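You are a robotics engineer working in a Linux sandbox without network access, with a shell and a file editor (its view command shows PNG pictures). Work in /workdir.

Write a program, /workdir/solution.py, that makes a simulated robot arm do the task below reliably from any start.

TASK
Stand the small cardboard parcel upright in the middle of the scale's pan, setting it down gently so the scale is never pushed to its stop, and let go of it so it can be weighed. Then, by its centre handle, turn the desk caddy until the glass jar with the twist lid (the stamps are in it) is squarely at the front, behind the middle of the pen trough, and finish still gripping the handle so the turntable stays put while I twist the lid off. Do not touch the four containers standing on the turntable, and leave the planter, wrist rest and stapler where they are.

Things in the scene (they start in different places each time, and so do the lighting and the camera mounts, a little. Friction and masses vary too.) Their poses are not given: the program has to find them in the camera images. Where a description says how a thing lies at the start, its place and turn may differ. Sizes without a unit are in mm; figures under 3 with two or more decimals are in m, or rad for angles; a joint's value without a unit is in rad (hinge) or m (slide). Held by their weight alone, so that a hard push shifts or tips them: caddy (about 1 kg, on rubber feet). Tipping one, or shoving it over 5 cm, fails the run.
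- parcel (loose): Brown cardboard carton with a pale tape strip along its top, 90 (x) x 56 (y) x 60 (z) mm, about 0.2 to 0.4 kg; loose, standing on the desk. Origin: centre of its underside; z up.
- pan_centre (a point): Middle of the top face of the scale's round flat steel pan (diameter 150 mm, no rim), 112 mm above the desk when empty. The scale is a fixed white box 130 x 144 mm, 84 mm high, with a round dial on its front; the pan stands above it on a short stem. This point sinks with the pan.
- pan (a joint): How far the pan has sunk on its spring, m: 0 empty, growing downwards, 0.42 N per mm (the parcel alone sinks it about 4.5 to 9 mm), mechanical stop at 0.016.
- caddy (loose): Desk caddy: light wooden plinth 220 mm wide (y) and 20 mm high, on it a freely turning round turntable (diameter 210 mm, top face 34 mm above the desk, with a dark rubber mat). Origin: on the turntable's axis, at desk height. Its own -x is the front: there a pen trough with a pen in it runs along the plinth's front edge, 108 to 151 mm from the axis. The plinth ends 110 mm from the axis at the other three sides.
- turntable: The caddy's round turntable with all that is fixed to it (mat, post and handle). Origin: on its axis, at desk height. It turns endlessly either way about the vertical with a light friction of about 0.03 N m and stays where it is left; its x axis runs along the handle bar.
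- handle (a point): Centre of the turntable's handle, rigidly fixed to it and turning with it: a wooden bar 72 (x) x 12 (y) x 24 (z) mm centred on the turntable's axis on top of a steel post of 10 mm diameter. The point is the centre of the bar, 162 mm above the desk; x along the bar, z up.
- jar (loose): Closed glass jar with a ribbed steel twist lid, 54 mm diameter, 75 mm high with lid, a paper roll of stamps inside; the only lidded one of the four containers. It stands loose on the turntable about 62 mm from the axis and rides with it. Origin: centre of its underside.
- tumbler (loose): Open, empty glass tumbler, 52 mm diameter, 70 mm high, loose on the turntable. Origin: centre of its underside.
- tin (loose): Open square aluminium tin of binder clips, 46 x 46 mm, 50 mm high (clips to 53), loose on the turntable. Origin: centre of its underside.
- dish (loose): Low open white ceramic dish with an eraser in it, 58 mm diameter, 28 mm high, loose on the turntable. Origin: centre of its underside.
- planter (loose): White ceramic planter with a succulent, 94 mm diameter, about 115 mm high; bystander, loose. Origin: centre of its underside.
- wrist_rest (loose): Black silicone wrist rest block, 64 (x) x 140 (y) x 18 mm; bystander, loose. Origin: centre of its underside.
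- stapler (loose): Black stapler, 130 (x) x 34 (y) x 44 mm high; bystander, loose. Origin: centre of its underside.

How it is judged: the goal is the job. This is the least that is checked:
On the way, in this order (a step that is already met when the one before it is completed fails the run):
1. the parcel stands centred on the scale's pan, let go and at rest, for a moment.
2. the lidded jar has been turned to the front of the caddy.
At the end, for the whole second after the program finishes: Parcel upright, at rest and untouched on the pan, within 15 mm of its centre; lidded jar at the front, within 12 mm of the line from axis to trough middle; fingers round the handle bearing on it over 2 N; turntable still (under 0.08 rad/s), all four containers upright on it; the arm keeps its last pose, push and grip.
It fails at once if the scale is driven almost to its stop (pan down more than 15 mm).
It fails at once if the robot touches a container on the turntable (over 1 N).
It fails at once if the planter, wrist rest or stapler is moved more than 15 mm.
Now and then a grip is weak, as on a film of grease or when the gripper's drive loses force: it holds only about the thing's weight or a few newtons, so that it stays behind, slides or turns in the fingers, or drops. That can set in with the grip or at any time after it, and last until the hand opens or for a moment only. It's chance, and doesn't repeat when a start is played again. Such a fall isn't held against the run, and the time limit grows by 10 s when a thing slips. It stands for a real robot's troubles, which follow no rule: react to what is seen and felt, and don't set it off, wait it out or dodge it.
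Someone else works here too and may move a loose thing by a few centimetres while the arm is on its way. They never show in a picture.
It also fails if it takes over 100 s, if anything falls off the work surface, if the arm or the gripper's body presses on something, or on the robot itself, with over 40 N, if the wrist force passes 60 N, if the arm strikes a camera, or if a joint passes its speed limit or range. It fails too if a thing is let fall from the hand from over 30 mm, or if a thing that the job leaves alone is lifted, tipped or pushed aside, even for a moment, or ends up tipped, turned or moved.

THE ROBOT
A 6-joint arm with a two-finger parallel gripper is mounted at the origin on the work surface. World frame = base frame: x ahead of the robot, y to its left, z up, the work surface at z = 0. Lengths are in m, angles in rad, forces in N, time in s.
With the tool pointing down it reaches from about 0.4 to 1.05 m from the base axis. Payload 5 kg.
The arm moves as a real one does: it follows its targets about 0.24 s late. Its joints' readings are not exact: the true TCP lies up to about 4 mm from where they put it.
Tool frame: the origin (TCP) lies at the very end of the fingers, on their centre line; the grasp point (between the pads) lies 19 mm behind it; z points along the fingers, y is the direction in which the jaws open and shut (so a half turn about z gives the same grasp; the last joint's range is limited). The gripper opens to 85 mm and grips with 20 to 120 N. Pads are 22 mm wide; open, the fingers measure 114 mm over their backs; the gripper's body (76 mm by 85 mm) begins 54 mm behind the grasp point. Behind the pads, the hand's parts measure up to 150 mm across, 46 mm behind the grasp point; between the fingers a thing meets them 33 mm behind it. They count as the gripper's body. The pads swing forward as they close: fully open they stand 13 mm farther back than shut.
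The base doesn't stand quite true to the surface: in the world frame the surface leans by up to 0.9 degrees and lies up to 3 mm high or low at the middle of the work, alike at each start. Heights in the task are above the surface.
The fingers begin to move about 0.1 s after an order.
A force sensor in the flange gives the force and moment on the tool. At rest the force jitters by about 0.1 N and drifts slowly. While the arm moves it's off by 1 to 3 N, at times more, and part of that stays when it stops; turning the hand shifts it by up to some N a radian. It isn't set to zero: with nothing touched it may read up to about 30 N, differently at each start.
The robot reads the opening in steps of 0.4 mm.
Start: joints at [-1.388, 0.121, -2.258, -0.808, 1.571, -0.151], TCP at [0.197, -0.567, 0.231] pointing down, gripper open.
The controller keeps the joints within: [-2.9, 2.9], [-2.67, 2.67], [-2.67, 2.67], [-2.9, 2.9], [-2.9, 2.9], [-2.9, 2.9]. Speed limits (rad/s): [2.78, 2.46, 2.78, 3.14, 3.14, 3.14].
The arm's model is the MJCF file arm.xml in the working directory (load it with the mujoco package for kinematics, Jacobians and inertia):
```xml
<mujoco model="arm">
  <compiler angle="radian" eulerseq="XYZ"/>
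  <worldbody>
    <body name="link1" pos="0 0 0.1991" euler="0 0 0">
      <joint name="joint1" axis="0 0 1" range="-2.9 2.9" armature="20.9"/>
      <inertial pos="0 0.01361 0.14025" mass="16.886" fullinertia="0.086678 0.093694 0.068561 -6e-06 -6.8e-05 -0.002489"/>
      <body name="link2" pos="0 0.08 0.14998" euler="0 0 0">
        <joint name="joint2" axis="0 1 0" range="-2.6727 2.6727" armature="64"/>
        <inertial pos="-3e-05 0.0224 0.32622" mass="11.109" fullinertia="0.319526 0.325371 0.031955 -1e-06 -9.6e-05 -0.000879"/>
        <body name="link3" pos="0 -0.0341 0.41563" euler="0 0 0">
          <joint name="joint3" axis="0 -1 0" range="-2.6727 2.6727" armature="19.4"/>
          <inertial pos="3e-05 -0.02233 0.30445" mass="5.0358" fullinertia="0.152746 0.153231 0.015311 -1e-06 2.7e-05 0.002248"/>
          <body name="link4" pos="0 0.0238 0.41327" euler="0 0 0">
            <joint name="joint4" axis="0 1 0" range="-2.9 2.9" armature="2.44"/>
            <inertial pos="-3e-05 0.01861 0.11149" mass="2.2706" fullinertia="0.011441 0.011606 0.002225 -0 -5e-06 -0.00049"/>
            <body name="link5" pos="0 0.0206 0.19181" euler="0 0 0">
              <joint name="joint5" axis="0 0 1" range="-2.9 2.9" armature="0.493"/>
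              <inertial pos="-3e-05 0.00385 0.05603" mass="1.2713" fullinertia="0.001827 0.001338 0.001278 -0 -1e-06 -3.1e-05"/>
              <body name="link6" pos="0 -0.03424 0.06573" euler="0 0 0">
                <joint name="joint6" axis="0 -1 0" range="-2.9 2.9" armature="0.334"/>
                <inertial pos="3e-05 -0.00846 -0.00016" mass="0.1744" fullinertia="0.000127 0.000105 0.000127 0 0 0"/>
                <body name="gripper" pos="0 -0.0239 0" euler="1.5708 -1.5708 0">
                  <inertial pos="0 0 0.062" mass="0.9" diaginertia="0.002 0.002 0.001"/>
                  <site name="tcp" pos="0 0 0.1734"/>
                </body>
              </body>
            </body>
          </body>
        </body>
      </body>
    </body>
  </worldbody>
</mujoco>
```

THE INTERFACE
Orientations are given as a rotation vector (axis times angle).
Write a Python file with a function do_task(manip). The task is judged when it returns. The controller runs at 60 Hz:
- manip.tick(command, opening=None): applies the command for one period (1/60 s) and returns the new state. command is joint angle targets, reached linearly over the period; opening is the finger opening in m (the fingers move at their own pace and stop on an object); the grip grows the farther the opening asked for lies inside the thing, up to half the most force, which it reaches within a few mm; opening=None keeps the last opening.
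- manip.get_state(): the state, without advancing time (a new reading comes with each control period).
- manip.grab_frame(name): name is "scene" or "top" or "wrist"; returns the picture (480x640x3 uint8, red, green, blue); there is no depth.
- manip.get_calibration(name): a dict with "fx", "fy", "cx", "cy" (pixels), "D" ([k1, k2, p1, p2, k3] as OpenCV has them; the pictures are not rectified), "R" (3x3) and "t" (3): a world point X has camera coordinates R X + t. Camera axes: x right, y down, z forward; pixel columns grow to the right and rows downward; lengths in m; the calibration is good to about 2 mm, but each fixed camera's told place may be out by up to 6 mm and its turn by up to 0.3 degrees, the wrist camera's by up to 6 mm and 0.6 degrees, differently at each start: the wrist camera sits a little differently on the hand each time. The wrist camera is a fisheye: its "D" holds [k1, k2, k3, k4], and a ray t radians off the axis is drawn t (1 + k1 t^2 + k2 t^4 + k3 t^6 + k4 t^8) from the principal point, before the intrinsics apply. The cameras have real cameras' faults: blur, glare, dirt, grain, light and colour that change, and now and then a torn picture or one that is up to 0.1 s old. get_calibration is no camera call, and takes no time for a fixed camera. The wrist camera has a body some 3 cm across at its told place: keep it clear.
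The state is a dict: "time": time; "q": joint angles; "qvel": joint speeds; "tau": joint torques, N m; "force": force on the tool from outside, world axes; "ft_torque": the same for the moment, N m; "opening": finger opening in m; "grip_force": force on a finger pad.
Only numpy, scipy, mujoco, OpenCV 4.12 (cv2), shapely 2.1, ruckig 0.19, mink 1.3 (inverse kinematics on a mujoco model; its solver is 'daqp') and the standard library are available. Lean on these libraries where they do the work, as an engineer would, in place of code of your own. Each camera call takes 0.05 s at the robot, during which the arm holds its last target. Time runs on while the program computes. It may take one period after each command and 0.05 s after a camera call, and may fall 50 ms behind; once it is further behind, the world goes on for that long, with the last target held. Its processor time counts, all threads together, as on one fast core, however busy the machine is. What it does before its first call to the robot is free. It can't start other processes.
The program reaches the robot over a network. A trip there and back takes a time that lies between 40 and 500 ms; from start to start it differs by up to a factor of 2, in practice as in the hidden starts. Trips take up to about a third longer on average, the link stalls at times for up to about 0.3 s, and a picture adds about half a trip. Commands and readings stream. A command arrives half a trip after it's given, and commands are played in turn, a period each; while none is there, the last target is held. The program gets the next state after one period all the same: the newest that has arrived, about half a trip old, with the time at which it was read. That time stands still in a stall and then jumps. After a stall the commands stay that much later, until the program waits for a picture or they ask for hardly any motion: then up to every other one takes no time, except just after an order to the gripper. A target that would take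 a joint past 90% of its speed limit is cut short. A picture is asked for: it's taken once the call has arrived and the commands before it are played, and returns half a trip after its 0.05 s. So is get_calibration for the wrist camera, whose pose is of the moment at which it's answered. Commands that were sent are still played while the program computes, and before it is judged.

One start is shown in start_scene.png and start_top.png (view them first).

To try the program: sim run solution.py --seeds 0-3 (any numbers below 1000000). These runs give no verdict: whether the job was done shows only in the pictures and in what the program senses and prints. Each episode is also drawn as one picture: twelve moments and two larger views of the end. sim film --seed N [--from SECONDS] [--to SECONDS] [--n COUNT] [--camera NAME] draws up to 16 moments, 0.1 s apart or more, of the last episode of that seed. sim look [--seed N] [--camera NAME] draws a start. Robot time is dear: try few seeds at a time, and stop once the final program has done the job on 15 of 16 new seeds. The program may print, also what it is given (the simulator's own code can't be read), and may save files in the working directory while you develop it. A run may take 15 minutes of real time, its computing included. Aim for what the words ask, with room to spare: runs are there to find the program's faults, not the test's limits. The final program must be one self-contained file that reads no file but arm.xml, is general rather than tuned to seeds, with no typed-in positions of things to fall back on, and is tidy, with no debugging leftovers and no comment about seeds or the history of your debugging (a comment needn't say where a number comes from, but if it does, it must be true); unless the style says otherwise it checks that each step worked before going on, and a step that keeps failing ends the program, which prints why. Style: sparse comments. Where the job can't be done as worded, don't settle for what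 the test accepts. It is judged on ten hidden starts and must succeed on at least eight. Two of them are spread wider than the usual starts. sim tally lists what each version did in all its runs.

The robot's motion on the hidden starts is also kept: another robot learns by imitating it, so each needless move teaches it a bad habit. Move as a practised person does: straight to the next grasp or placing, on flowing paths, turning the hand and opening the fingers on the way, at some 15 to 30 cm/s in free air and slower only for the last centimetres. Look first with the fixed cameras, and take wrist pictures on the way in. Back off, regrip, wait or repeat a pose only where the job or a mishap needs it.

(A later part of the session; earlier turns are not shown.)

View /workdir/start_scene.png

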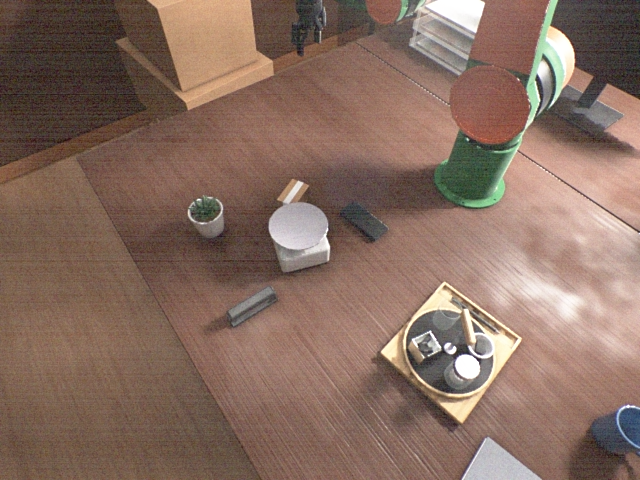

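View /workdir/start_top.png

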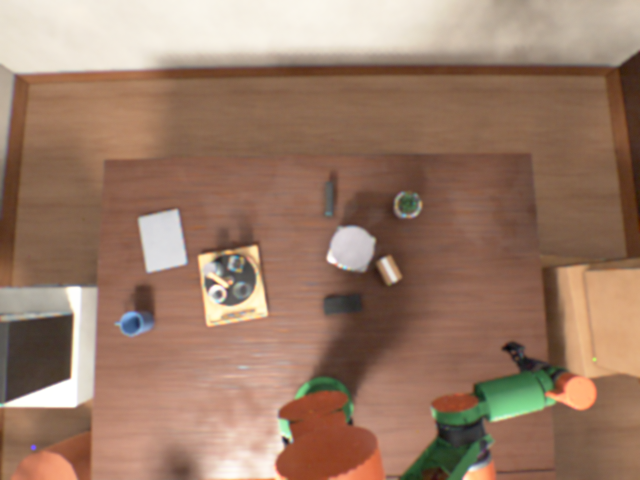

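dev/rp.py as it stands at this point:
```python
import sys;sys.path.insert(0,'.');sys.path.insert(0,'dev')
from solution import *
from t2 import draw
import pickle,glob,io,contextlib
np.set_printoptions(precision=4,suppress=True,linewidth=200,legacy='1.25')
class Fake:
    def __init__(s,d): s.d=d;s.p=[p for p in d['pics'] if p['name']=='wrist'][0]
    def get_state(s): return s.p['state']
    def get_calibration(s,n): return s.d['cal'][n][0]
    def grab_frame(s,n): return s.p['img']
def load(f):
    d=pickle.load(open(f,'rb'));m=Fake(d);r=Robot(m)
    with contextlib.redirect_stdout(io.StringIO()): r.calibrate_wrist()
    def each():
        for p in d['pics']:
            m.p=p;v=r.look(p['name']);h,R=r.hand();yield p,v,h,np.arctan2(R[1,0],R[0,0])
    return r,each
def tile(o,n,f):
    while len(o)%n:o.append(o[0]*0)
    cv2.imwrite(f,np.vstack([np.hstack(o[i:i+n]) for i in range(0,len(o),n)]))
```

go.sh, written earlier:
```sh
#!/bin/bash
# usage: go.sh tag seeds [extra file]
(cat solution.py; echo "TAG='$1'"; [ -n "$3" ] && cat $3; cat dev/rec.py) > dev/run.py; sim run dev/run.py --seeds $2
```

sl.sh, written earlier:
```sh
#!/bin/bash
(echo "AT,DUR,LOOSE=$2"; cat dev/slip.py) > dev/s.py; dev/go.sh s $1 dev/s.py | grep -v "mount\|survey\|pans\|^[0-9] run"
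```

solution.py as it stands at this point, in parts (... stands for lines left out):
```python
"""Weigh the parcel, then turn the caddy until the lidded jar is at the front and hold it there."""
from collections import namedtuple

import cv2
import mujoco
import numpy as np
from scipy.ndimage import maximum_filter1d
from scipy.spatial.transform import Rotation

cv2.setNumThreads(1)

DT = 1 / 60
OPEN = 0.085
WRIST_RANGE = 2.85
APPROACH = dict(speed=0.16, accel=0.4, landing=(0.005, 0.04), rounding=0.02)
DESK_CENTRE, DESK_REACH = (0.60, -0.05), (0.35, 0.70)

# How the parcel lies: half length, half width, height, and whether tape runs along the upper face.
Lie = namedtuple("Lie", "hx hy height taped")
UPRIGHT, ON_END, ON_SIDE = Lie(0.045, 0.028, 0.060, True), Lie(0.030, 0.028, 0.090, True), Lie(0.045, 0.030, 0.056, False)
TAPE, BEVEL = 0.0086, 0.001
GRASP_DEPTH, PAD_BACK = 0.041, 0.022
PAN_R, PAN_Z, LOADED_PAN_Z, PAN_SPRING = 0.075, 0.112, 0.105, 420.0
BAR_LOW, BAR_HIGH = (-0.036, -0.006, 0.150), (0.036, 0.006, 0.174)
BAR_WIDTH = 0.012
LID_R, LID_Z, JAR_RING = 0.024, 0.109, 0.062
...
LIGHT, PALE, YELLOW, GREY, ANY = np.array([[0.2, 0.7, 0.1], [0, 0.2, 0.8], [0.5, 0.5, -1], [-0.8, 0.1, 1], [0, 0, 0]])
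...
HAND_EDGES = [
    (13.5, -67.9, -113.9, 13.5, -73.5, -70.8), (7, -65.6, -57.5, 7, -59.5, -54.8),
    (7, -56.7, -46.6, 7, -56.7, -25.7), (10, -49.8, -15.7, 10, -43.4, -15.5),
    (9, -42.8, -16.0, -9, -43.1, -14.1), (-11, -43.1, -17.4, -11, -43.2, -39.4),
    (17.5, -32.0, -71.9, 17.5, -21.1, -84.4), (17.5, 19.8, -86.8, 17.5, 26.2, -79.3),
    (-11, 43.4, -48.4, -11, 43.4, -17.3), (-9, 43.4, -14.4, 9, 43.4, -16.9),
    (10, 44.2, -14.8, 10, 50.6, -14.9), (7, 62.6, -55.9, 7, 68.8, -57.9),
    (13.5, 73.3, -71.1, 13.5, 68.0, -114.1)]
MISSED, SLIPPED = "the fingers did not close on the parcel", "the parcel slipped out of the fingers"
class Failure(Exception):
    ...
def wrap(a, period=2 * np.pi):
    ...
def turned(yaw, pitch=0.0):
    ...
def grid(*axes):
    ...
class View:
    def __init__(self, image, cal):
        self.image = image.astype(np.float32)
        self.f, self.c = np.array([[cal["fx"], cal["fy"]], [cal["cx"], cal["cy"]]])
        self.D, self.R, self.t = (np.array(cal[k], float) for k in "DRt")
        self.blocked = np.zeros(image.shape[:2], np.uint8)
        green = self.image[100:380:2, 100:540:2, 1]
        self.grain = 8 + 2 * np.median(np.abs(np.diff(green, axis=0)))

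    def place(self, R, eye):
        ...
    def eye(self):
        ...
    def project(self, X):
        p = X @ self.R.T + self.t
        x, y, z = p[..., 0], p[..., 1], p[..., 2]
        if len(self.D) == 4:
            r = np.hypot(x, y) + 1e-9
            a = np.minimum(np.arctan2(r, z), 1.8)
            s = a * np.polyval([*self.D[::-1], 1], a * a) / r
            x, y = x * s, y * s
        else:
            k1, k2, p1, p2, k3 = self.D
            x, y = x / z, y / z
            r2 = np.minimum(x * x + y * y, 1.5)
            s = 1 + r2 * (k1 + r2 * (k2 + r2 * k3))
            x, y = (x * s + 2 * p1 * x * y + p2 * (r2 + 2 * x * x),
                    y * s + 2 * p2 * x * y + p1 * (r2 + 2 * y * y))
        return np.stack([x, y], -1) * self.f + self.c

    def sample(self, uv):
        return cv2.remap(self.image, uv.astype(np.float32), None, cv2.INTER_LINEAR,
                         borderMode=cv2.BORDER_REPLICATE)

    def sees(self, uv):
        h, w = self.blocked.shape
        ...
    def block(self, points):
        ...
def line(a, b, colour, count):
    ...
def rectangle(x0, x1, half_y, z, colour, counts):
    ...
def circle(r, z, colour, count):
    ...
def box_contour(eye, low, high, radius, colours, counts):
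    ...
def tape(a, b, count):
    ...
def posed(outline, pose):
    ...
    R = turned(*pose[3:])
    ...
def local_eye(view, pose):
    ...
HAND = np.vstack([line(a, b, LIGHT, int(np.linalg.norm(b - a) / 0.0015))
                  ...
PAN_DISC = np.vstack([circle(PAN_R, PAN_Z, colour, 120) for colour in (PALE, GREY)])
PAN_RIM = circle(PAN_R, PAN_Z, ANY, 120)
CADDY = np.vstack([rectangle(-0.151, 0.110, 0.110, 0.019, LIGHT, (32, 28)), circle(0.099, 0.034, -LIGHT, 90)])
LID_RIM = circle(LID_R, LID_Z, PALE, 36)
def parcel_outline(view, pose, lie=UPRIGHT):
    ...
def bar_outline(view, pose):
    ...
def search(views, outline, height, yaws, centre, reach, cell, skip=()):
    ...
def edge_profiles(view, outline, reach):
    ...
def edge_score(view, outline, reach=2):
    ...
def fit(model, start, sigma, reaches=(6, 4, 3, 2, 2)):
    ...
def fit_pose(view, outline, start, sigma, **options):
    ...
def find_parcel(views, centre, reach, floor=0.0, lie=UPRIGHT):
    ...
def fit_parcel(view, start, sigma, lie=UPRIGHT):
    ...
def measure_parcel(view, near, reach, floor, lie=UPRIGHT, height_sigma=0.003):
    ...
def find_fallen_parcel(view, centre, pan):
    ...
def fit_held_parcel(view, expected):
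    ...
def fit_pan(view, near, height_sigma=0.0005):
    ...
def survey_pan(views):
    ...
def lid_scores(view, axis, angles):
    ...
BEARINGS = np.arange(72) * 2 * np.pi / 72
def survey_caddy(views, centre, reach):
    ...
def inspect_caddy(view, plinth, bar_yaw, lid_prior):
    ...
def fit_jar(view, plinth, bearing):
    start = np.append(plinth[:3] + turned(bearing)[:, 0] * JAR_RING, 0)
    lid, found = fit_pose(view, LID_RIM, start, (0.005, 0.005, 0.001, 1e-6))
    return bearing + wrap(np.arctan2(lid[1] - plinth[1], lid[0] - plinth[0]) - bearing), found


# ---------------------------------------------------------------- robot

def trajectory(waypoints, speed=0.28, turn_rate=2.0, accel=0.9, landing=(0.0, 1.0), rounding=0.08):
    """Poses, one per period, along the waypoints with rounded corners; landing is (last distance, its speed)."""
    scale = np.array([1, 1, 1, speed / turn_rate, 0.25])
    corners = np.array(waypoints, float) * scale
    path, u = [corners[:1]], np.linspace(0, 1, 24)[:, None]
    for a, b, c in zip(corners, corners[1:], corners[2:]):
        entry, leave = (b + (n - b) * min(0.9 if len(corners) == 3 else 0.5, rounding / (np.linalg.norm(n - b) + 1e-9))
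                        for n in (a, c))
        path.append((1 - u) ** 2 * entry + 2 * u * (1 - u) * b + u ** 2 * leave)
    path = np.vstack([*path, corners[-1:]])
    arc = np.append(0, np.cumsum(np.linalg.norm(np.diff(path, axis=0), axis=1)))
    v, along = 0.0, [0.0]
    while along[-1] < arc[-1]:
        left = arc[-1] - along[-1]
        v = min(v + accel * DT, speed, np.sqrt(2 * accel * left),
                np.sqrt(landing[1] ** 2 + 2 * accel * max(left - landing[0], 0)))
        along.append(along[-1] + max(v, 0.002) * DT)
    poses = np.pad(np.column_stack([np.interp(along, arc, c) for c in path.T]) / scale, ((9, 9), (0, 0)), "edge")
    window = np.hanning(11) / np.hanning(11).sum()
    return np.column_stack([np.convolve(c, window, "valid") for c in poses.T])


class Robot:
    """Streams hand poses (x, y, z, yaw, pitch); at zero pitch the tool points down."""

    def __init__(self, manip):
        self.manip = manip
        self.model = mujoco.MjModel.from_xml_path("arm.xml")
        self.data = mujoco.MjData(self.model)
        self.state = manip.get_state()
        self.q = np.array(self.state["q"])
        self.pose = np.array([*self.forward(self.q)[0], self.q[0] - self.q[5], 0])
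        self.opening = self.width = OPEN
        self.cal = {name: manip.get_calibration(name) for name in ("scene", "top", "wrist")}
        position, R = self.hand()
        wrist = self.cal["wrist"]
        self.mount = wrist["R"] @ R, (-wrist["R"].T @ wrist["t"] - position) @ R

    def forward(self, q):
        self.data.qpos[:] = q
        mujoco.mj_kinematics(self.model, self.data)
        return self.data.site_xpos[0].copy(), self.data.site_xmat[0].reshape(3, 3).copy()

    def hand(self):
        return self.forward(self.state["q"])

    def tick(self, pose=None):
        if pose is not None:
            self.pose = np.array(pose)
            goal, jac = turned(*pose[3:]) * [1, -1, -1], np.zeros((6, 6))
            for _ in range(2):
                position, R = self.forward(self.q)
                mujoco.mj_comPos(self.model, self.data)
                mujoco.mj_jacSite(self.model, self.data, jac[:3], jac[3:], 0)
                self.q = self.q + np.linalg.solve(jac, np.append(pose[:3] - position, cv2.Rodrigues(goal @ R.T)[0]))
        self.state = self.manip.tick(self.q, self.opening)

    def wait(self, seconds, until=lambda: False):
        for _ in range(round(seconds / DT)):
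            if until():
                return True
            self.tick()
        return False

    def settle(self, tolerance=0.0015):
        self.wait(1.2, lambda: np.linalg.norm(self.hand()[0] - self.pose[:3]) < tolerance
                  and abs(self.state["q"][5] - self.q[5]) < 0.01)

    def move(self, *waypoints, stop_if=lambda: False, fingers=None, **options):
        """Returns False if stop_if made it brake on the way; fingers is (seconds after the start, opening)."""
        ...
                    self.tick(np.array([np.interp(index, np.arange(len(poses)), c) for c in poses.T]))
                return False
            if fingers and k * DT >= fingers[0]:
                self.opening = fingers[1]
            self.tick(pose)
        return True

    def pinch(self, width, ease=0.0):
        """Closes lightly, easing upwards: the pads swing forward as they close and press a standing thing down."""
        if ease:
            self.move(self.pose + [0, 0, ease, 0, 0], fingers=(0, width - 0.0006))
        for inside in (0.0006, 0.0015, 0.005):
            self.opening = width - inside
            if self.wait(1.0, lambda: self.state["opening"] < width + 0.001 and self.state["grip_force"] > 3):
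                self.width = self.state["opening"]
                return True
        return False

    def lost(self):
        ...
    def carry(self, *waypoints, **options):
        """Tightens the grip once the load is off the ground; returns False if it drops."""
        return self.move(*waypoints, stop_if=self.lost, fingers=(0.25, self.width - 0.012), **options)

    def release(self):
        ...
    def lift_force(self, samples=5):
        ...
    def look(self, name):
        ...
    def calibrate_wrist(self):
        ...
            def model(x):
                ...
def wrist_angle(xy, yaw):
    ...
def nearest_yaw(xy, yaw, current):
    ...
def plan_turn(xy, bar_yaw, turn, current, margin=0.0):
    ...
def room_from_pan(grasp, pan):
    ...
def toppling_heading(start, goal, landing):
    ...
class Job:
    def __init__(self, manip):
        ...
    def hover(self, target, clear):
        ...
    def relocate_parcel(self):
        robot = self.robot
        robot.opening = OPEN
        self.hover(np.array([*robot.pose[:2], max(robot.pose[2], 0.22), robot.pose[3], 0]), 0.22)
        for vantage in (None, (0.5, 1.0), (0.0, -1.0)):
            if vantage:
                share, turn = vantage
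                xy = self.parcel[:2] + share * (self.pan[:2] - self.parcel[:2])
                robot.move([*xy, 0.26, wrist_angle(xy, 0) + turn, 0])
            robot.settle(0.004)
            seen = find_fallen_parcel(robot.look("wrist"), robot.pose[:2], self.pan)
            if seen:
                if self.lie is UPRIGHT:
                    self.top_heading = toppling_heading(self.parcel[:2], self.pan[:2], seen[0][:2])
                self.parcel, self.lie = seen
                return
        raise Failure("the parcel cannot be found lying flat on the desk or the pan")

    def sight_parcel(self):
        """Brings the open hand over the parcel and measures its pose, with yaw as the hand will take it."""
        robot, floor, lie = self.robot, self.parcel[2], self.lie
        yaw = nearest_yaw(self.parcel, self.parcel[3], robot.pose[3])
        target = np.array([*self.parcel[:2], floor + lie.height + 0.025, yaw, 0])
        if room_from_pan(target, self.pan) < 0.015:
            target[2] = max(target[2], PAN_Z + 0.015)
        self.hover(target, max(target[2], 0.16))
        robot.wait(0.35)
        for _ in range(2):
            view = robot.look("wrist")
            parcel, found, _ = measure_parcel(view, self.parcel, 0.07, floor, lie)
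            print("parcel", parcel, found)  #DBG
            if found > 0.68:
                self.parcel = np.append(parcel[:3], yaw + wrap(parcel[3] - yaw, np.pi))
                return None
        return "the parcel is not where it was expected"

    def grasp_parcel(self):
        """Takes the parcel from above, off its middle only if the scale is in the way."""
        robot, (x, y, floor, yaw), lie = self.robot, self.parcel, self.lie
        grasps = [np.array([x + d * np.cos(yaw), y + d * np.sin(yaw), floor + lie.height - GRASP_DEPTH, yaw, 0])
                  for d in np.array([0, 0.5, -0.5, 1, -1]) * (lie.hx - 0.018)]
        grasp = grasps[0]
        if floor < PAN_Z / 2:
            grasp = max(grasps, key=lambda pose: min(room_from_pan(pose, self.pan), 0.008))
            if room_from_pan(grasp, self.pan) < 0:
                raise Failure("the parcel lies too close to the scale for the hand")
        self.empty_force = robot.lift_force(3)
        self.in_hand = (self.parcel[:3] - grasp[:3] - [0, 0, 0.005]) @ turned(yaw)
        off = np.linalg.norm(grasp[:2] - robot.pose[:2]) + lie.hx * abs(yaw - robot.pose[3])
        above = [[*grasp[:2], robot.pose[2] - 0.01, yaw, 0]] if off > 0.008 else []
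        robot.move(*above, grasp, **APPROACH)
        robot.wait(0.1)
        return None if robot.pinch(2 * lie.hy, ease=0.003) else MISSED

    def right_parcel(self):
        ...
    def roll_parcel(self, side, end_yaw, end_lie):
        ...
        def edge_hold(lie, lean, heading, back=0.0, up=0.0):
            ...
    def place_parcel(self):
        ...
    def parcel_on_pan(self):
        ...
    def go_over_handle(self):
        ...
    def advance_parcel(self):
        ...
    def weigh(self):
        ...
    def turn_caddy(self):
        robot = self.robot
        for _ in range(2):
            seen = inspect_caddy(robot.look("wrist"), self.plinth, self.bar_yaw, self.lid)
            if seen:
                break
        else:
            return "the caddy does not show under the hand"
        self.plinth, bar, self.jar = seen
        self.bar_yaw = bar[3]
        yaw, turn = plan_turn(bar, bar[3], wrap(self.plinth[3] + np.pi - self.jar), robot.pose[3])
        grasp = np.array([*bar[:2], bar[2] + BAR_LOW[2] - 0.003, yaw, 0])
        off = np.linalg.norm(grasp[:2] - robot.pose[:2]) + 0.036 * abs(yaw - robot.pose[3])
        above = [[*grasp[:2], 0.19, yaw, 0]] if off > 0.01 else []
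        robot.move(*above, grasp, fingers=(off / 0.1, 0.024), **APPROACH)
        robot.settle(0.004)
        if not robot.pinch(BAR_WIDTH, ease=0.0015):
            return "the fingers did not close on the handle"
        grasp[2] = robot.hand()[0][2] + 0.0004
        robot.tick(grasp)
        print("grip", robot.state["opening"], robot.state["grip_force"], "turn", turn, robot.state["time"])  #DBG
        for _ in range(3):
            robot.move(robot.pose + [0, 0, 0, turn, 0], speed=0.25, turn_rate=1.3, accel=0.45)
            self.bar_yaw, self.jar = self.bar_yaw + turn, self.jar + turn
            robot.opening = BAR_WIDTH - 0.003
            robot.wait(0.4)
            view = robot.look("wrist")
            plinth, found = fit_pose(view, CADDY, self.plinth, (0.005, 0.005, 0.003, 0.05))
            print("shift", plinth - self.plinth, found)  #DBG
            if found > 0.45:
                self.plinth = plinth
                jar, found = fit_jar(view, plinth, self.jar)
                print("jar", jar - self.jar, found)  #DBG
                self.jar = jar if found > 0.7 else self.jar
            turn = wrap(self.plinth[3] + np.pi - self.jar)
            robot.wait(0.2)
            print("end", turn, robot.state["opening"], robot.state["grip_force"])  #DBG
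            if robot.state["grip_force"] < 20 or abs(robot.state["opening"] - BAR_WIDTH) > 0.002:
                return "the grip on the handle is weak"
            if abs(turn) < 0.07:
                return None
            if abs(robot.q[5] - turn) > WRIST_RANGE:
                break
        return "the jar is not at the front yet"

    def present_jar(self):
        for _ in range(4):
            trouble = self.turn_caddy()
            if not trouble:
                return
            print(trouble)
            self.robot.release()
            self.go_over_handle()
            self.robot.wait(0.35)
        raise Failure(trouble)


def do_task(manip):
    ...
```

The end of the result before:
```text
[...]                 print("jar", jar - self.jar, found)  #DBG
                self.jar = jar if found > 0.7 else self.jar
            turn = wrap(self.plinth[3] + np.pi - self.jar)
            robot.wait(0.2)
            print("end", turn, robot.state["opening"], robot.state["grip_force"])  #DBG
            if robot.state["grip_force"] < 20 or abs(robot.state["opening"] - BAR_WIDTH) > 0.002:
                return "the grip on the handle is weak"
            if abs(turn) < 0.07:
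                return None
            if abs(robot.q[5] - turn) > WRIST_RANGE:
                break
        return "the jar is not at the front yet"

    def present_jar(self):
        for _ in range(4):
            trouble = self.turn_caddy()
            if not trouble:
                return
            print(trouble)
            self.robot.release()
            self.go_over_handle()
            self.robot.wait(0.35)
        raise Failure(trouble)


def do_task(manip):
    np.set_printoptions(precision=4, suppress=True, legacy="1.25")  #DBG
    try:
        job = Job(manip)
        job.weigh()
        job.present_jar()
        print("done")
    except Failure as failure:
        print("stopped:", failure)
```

```bash
cd /workdir; cp solution.py dev/v1.py; python - <<'E'
s=open('solution.py').read()
def rep(a,b):
    global s
    assert s.count(a)==1,a
    s=s.replace(a,b)
def cut(a,b,new):
    global s
    i=s.index(a);j=s.index(b,i);s=s[:i]+new+s[j:]
rep("import mujoco\nimport numpy as np\n","import mink\nimport mujoco\nimport numpy as np\nimport ruckig\n")
rep("""        self.f, self.c = np.array([[cal["fx"], cal["fy"]], [cal["cx"], cal["cy"]]])
""","""        self.K = np.array([[cal["fx"], 0, cal["cx"]], [0, cal["fy"], cal["cy"]], [0, 0, 1]])
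""")
cut("        p = X @ self.R.T","    def sample",'''        points = (X @ self.R.T + self.t).reshape(-1, 1, 3)
        points[..., 2] = np.maximum(points[..., 2], 1e-3)
        lens = cv2.fisheye if len(self.D) == 4 else cv2
        uv = lens.projectPoints(points, np.zeros(3), np.zeros(3), self.K, self.D)[0]
        return uv.clip(-9999, 9999).reshape(*X.shape[:-1], 2)

''')
rep("def trajectory(",'''def progress(length, speed, accel, landing):
    """Distance covered in each period, from rest to rest; landing is (last distance, its speed) or None."""
    legs = [(length, 0.0, speed)]
    if landing and length > landing[0] + 0.012:
        legs = [(length - landing[0], landing[1], speed), (length, 0.0, landing[1])]
    planner, leg, plan = ruckig.Ruckig(1), ruckig.InputParameter(1), ruckig.Trajectory(1)
    leg.current_position, leg.max_acceleration, leg.max_jerk = [0.0], [accel], [accel / 0.12]
    covered, t = [], DT
    for end, end_speed, top_speed in legs:
        leg.target_position, leg.target_velocity, leg.max_velocity = [end], [end_speed], [top_speed]
        planner.calculate(leg, plan)
        while t < plan.duration:
            covered.append(plan.at_time(t)[0][0])
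            t += DT
        t -= plan.duration
        leg.current_position, leg.current_velocity = [end], [end_speed]
    return [*covered, length]


def trajectory(''')
rep("landing=(0.0, 1.0), rounding=0.08):\n    \"\"\"Poses, one per period, along the waypoints with rounded corners; landing is (last distance, its speed).\"\"\"","landing=None, rounding=0.08):\n    \"\"\"Poses, one per period, along the waypoints with rounded corners.\"\"\"")
cut("    v, along = 0.0, [0.0]","\n\nclass Robot","""    along = progress(arc[-1], speed, accel, landing)
    return np.column_stack([np.interp(along, arc, column) for column in path.T]) / scale
""")
cut("        self.model = mujoco","        self.opening = self.width",'''        model = mujoco.MjModel.from_xml_path("arm.xml")
        self.commanded, self.measured = mink.Configuration(model), mink.Configuration(model)
        self.task = mink.FrameTask("tcp", "site", position_cost=1.0, orientation_cost=1.0)
        self.limits = [mink.ConfigurationLimit(model)]
        self.state = manip.get_state()
        self.q = np.array(self.state["q"])
        self.commanded.update(self.q)
        self.pose = np.array([*self.hand()[0], self.q[0] - self.q[5], 0])
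''')
cut("    def forward(self, q)","        self.state = self.manip.tick",'''    def hand(self):
        self.measured.update(self.state["q"])
        tcp = self.measured.get_transform_frame_to_world("tcp", "site")
        return tcp.translation(), tcp.rotation().as_matrix()

    def tick(self, pose=None):
        if pose is not None:
            self.pose = np.array(pose)
            rotation = mink.SO3.from_matrix(turned(*pose[3:]) * [1, -1, -1])
            self.task.set_target(mink.SE3.from_rotation_and_translation(rotation, self.pose[:3]))
            for _ in range(2):
                velocity = mink.solve_ik(self.commanded, [self.task], DT, "daqp", limits=self.limits)
                self.commanded.integrate_inplace(velocity, DT)
            self.q = self.commanded.q.copy()
''')
rep("def pinch(self, width, ease=0.0):","def pinch(self, width, ease):")
rep("        if ease:\n            self.move(","        self.move(")
rep("def settle(self, tolerance=0.0015)","def settle(self, tolerance)")
rep("robot.wait(0.35)\n        for _ in range(2):\n            view = robot.look(\"wrist\")\n            parcel","robot.wait(LAG)\n        for _ in range(2):\n            view = robot.look(\"wrist\")\n            parcel")
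s=s.replace("wait(0.35","wait(LAG").replace("robot.wait(0.4)","robot.wait(LAG)")
rep("OPEN = 0.085\n","LAG = 0.38\nOPEN = 0.085\n")
rep("        robot.wait(0.1)\n        return None if robot.pinch","        robot.wait(0.15)\n        return None if robot.pinch")
rep("""        self.hover(np.array([*robot.pose[:2], max(robot.pose[2], 0.22), robot.pose[3], 0]), 0.22)
""","""        robot.move([*robot.pose[:2], max(robot.pose[2], 0.22), robot.pose[3], 0])
""")
open('solution.py','w').write(s)
E
python - <<'E'
import sys,time;sys.path.insert(0,'dev')
from rp import *
for L,l in((0,None),(.003,None),(.06,(.005,.04)),(.03,(.012,.04)),(.026,(.012,.04)),(.4,None),(1e-9,None)):
    p=np.r_[0,progress(L,.28,.9,l)];v=np.diff(p)*60;print(L,len(p)/60,v.min(),v.max(),p[-1])
r,each=load('data/c_1799220622904.pkl');r.manip.tick=lambda q,o:{'q':q}
t=time.time();r.move([.5,-.3,.1,1.,0.5]);print(time.time()-t,r.hand(),r.q)
r.manip.get_state=lambda:r.manip.p['state']
d=r.manip.d;V=[View(p['img'],d['cal'][p['name']][0]) for p in d['pics'][1:3]]
t=time.time();print(survey_caddy(V,DESK_CENTRE,DESK_REACH)[0],find_parcel(V,DESK_CENTRE,DESK_REACH),survey_pan(V),time.time()-t)
E
cat > dev/tilt.py <<'E'
_m=Robot.move
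def _mv(self,*w,**k):
    if k.get('speed')==0.16 and w[-1][2]<0.05 and not hasattr(self,'_d'):
        self._d=1; g=np.array(w[-1]); g[4]=TILT; g[:3]+=turned(g[3])@[-0.02*np.sin(TILT),0,UP]; w=(*w[:-1],g)
    return _m(self,*w,**k)
Robot.move=_mv
_t=Robot.tick
def _tk(self,pose=None):
    o=self.opening
    if o==BAR_WIDTH-0.003 and WEAK and not hasattr(self,'_w'): self.opening=0.0118; self._s=1
    if o>0.08 and hasattr(self,'_s'): self._w=1
    _t(self,pose); self.opening=o
Robot.tick=_tk
E
F='fallen\|mount\|survey\|^[0-9] run'
(echo "TILT,UP,WEAK=0.35,0.008,1"; cat dev/tilt.py) > dev/s3.py; dev/go.sh s 19 dev/s3.py | grep -v "$F" | cut -c1-170
(echo "TILT,UP,WEAK=-0.25,0.012,0"; cat dev/tilt.py) > dev/s3.py; dev/go.sh s 20 dev/s3.py | grep -v "$F" | cut -c1-170
dev/sl.sh 14 0.8,0.3,0.058 | grep -v fallen| cut -c1-150
```

```text
0 0.03333333333333333 0 0 0
0.003 0.26666666666666666 1.525398008427048e-08 0.0253204704272765 0.003
0.06 0.8 5.5452258220650696e-05 0.17184102242789434 0.06
0.03 0.7666666666666667 1.0894486271451065e-07 0.08276841902177837 0.03
0.026 0.7166666666666667 0.0001430535796695387 0.07074861387468455 0.026
0.4 1.8833333333333333 6.808150067705299e-05 0.28000000000000247 0.4
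1e-09 0.03333333333333333 6.000000000000001e-08 6.000000000000001e-08 1e-09
0.07858824729919434 (array([ 0.5, -0.3,  0.1]), array([[ 0.4742,  0.8415, -0.259 ],
       [ 0.7385, -0.5403, -0.4034],
       [-0.4794,  0.    , -0.8776]])) [-0.5053  0.5319 -2.3105 -1.2358  1.072  -1.4962]
[ 0.5812  0.2455 -0.0012  6.1743] (array([ 0.488 , -0.402 ,  0.    ,  2.7925]), 0.6636287426126415) ((array([ 0.5845, -0.1582, -0.    , -0.    ]), array([ 0.5742, -0.175 ,  0.    ,  0.    ])), (0.925, 0.6666666666666666)) 1.7035493850708008
seed 19: ran (12.62 s, 1.38 s of it while the program computed)
  peaks (forces smoothed over 0.04 s; joint_speed as a share of its limit): {'wrist_N': 4.09, 'joint_speed': 0.23}
  printed:
    parcel [ 0.5636 -0.389  -0.003   0.1639] 0.9942528735632183
    held [ 0.0009 -0.0001 -0.0253] [-0.0036 -0.0199] 0.37254901960784315 pan [ 0.5824 -0.1181 -0.0052 -0.    ] 0.9493670886075949
    held [ 0.001  -0.     -0.0249] [-0.0038 -0.022 ] 0.39215686274509803 pan [ 0.5825 -0.1193 -0.0047 -0.    ] 0.9493670886075949
    held [ 0.0423  0.0056 -0.0345] [ 0.0044 -0.7298] 0.45 pan [ 0.5831 -0.1194 -0.0048 -0.    ] 0.7236842105263158
    stopped: the parcel and the pan do not show in the wrist picture
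    data/s_1799221176254.pkl
seed 19 drawn, picture: /workdir/pics/film_48_19.png
seed 20: ran (21.07 s, 1.07 s of it while the program computed)
  peaks (forces smoothed over 0.04 s; joint_speed as a share of its limit): {'wrist_N': 9.61, 'joint_speed': 0.49}; upsets: ['parcel was moved 26 mm at 3.1 s']
  printed:
    parcel [ 0.4425 -0.4518 -0.005   0.2865] 0.9080459770114943
    held [ 0.0124  0.0044 -0.0342] [0.0004 0.2788] 0.8604651162790697 pan [ 0.5595 -0.1242 -0.004  -0.    ] 0.9620253164556962
    sink 0.0056214043189207075 short 0.00540667637860822 11.225
    sink 0.0056214043189207075 short 0.001197818073934982 12.0583
    check scene [-0.0005 -0.0014] 0.8563218390804598
    caddy [0.5228 0.2396 0.0004 0.0153] 0.9086294416243654 [0.5237 0.238  0.0004 2.8872] 0.8928571428571429 0.39033765537971155 0.6529193077857038 0.07148133651045352 0.9
    grip 0.011872 9.084144830703735 turn -0.7617052616225659 17.2917
    shift [ 0.0008 -0.0003  0.0001  0.0031] 0.9006211180124224
    jar 0.0014674111751080687 1.0
    end 0.0016193918119227213 0.010759000000000001 58.41075360774994
    done
    data/s_1799221255137.pkl
seed 20 drawn, picture: /workdir/pics/film_49_20.png
seed 14: ran (54.18 s, 1.26 s of it while the program computed)
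  peaks (forces smoothed over 0.04 s; joint_speed as a share of its limit): {'wrist_N': 10.4, 'joint_speed': 0.52}
  printed:
    parcel [ 0.4576 -0.4668 -0.0075  1.569 ] 0.9482758620689655
    the parcel slipped out of the fingers
    parcel [ 0.5832 -0.3706 -0.0058  1.4501] 0.9426229508196722
    parcel [ 0.3317 -0.5084 -0.0079  0.4281] 0.8934426229508197
    parcel [ 0.3321 -0.5143 -0.0075  0.439 ] 0.9629629629629629
    parcel [ 0.3324 -0.5185 -0.0073  0.5032] 0.9482758620689655
    held [ 0.0002  0.0001 -0.0208] [ 0.0004 -0.0052] 0.9090909090909091 pan [ 0.5789 -0.1277 -0.0055 -0.    ] 0.958904109589041
    sink 0.008 short -0.0019314272203874126 45.1
    check scene [-0.0002  0.0004] 0.9770114942528736
    caddy [ 0.6305  0.2019 -0.0007  0.251 ] 0.9556650246305419 [ 0.6306  0.2004 -0.0008  0.6764] 0.8928571428571429 0.2917840535679745 0.5040924499119
    grip 0.011872 14.007837921380997 turn -0.7422221320040312 50.525
    shift [-0.0002 -0.0008  0.0008 -0.0059] 0.9551282051282052
    jar 0.0 0.0
    end -0.005859963568602744 0.010759000000000001 58.44484984874725
    done
    data/s_1799221408602.pkl
seed 14 drawn, picture: /workdir/pics/film_50_14.png
```

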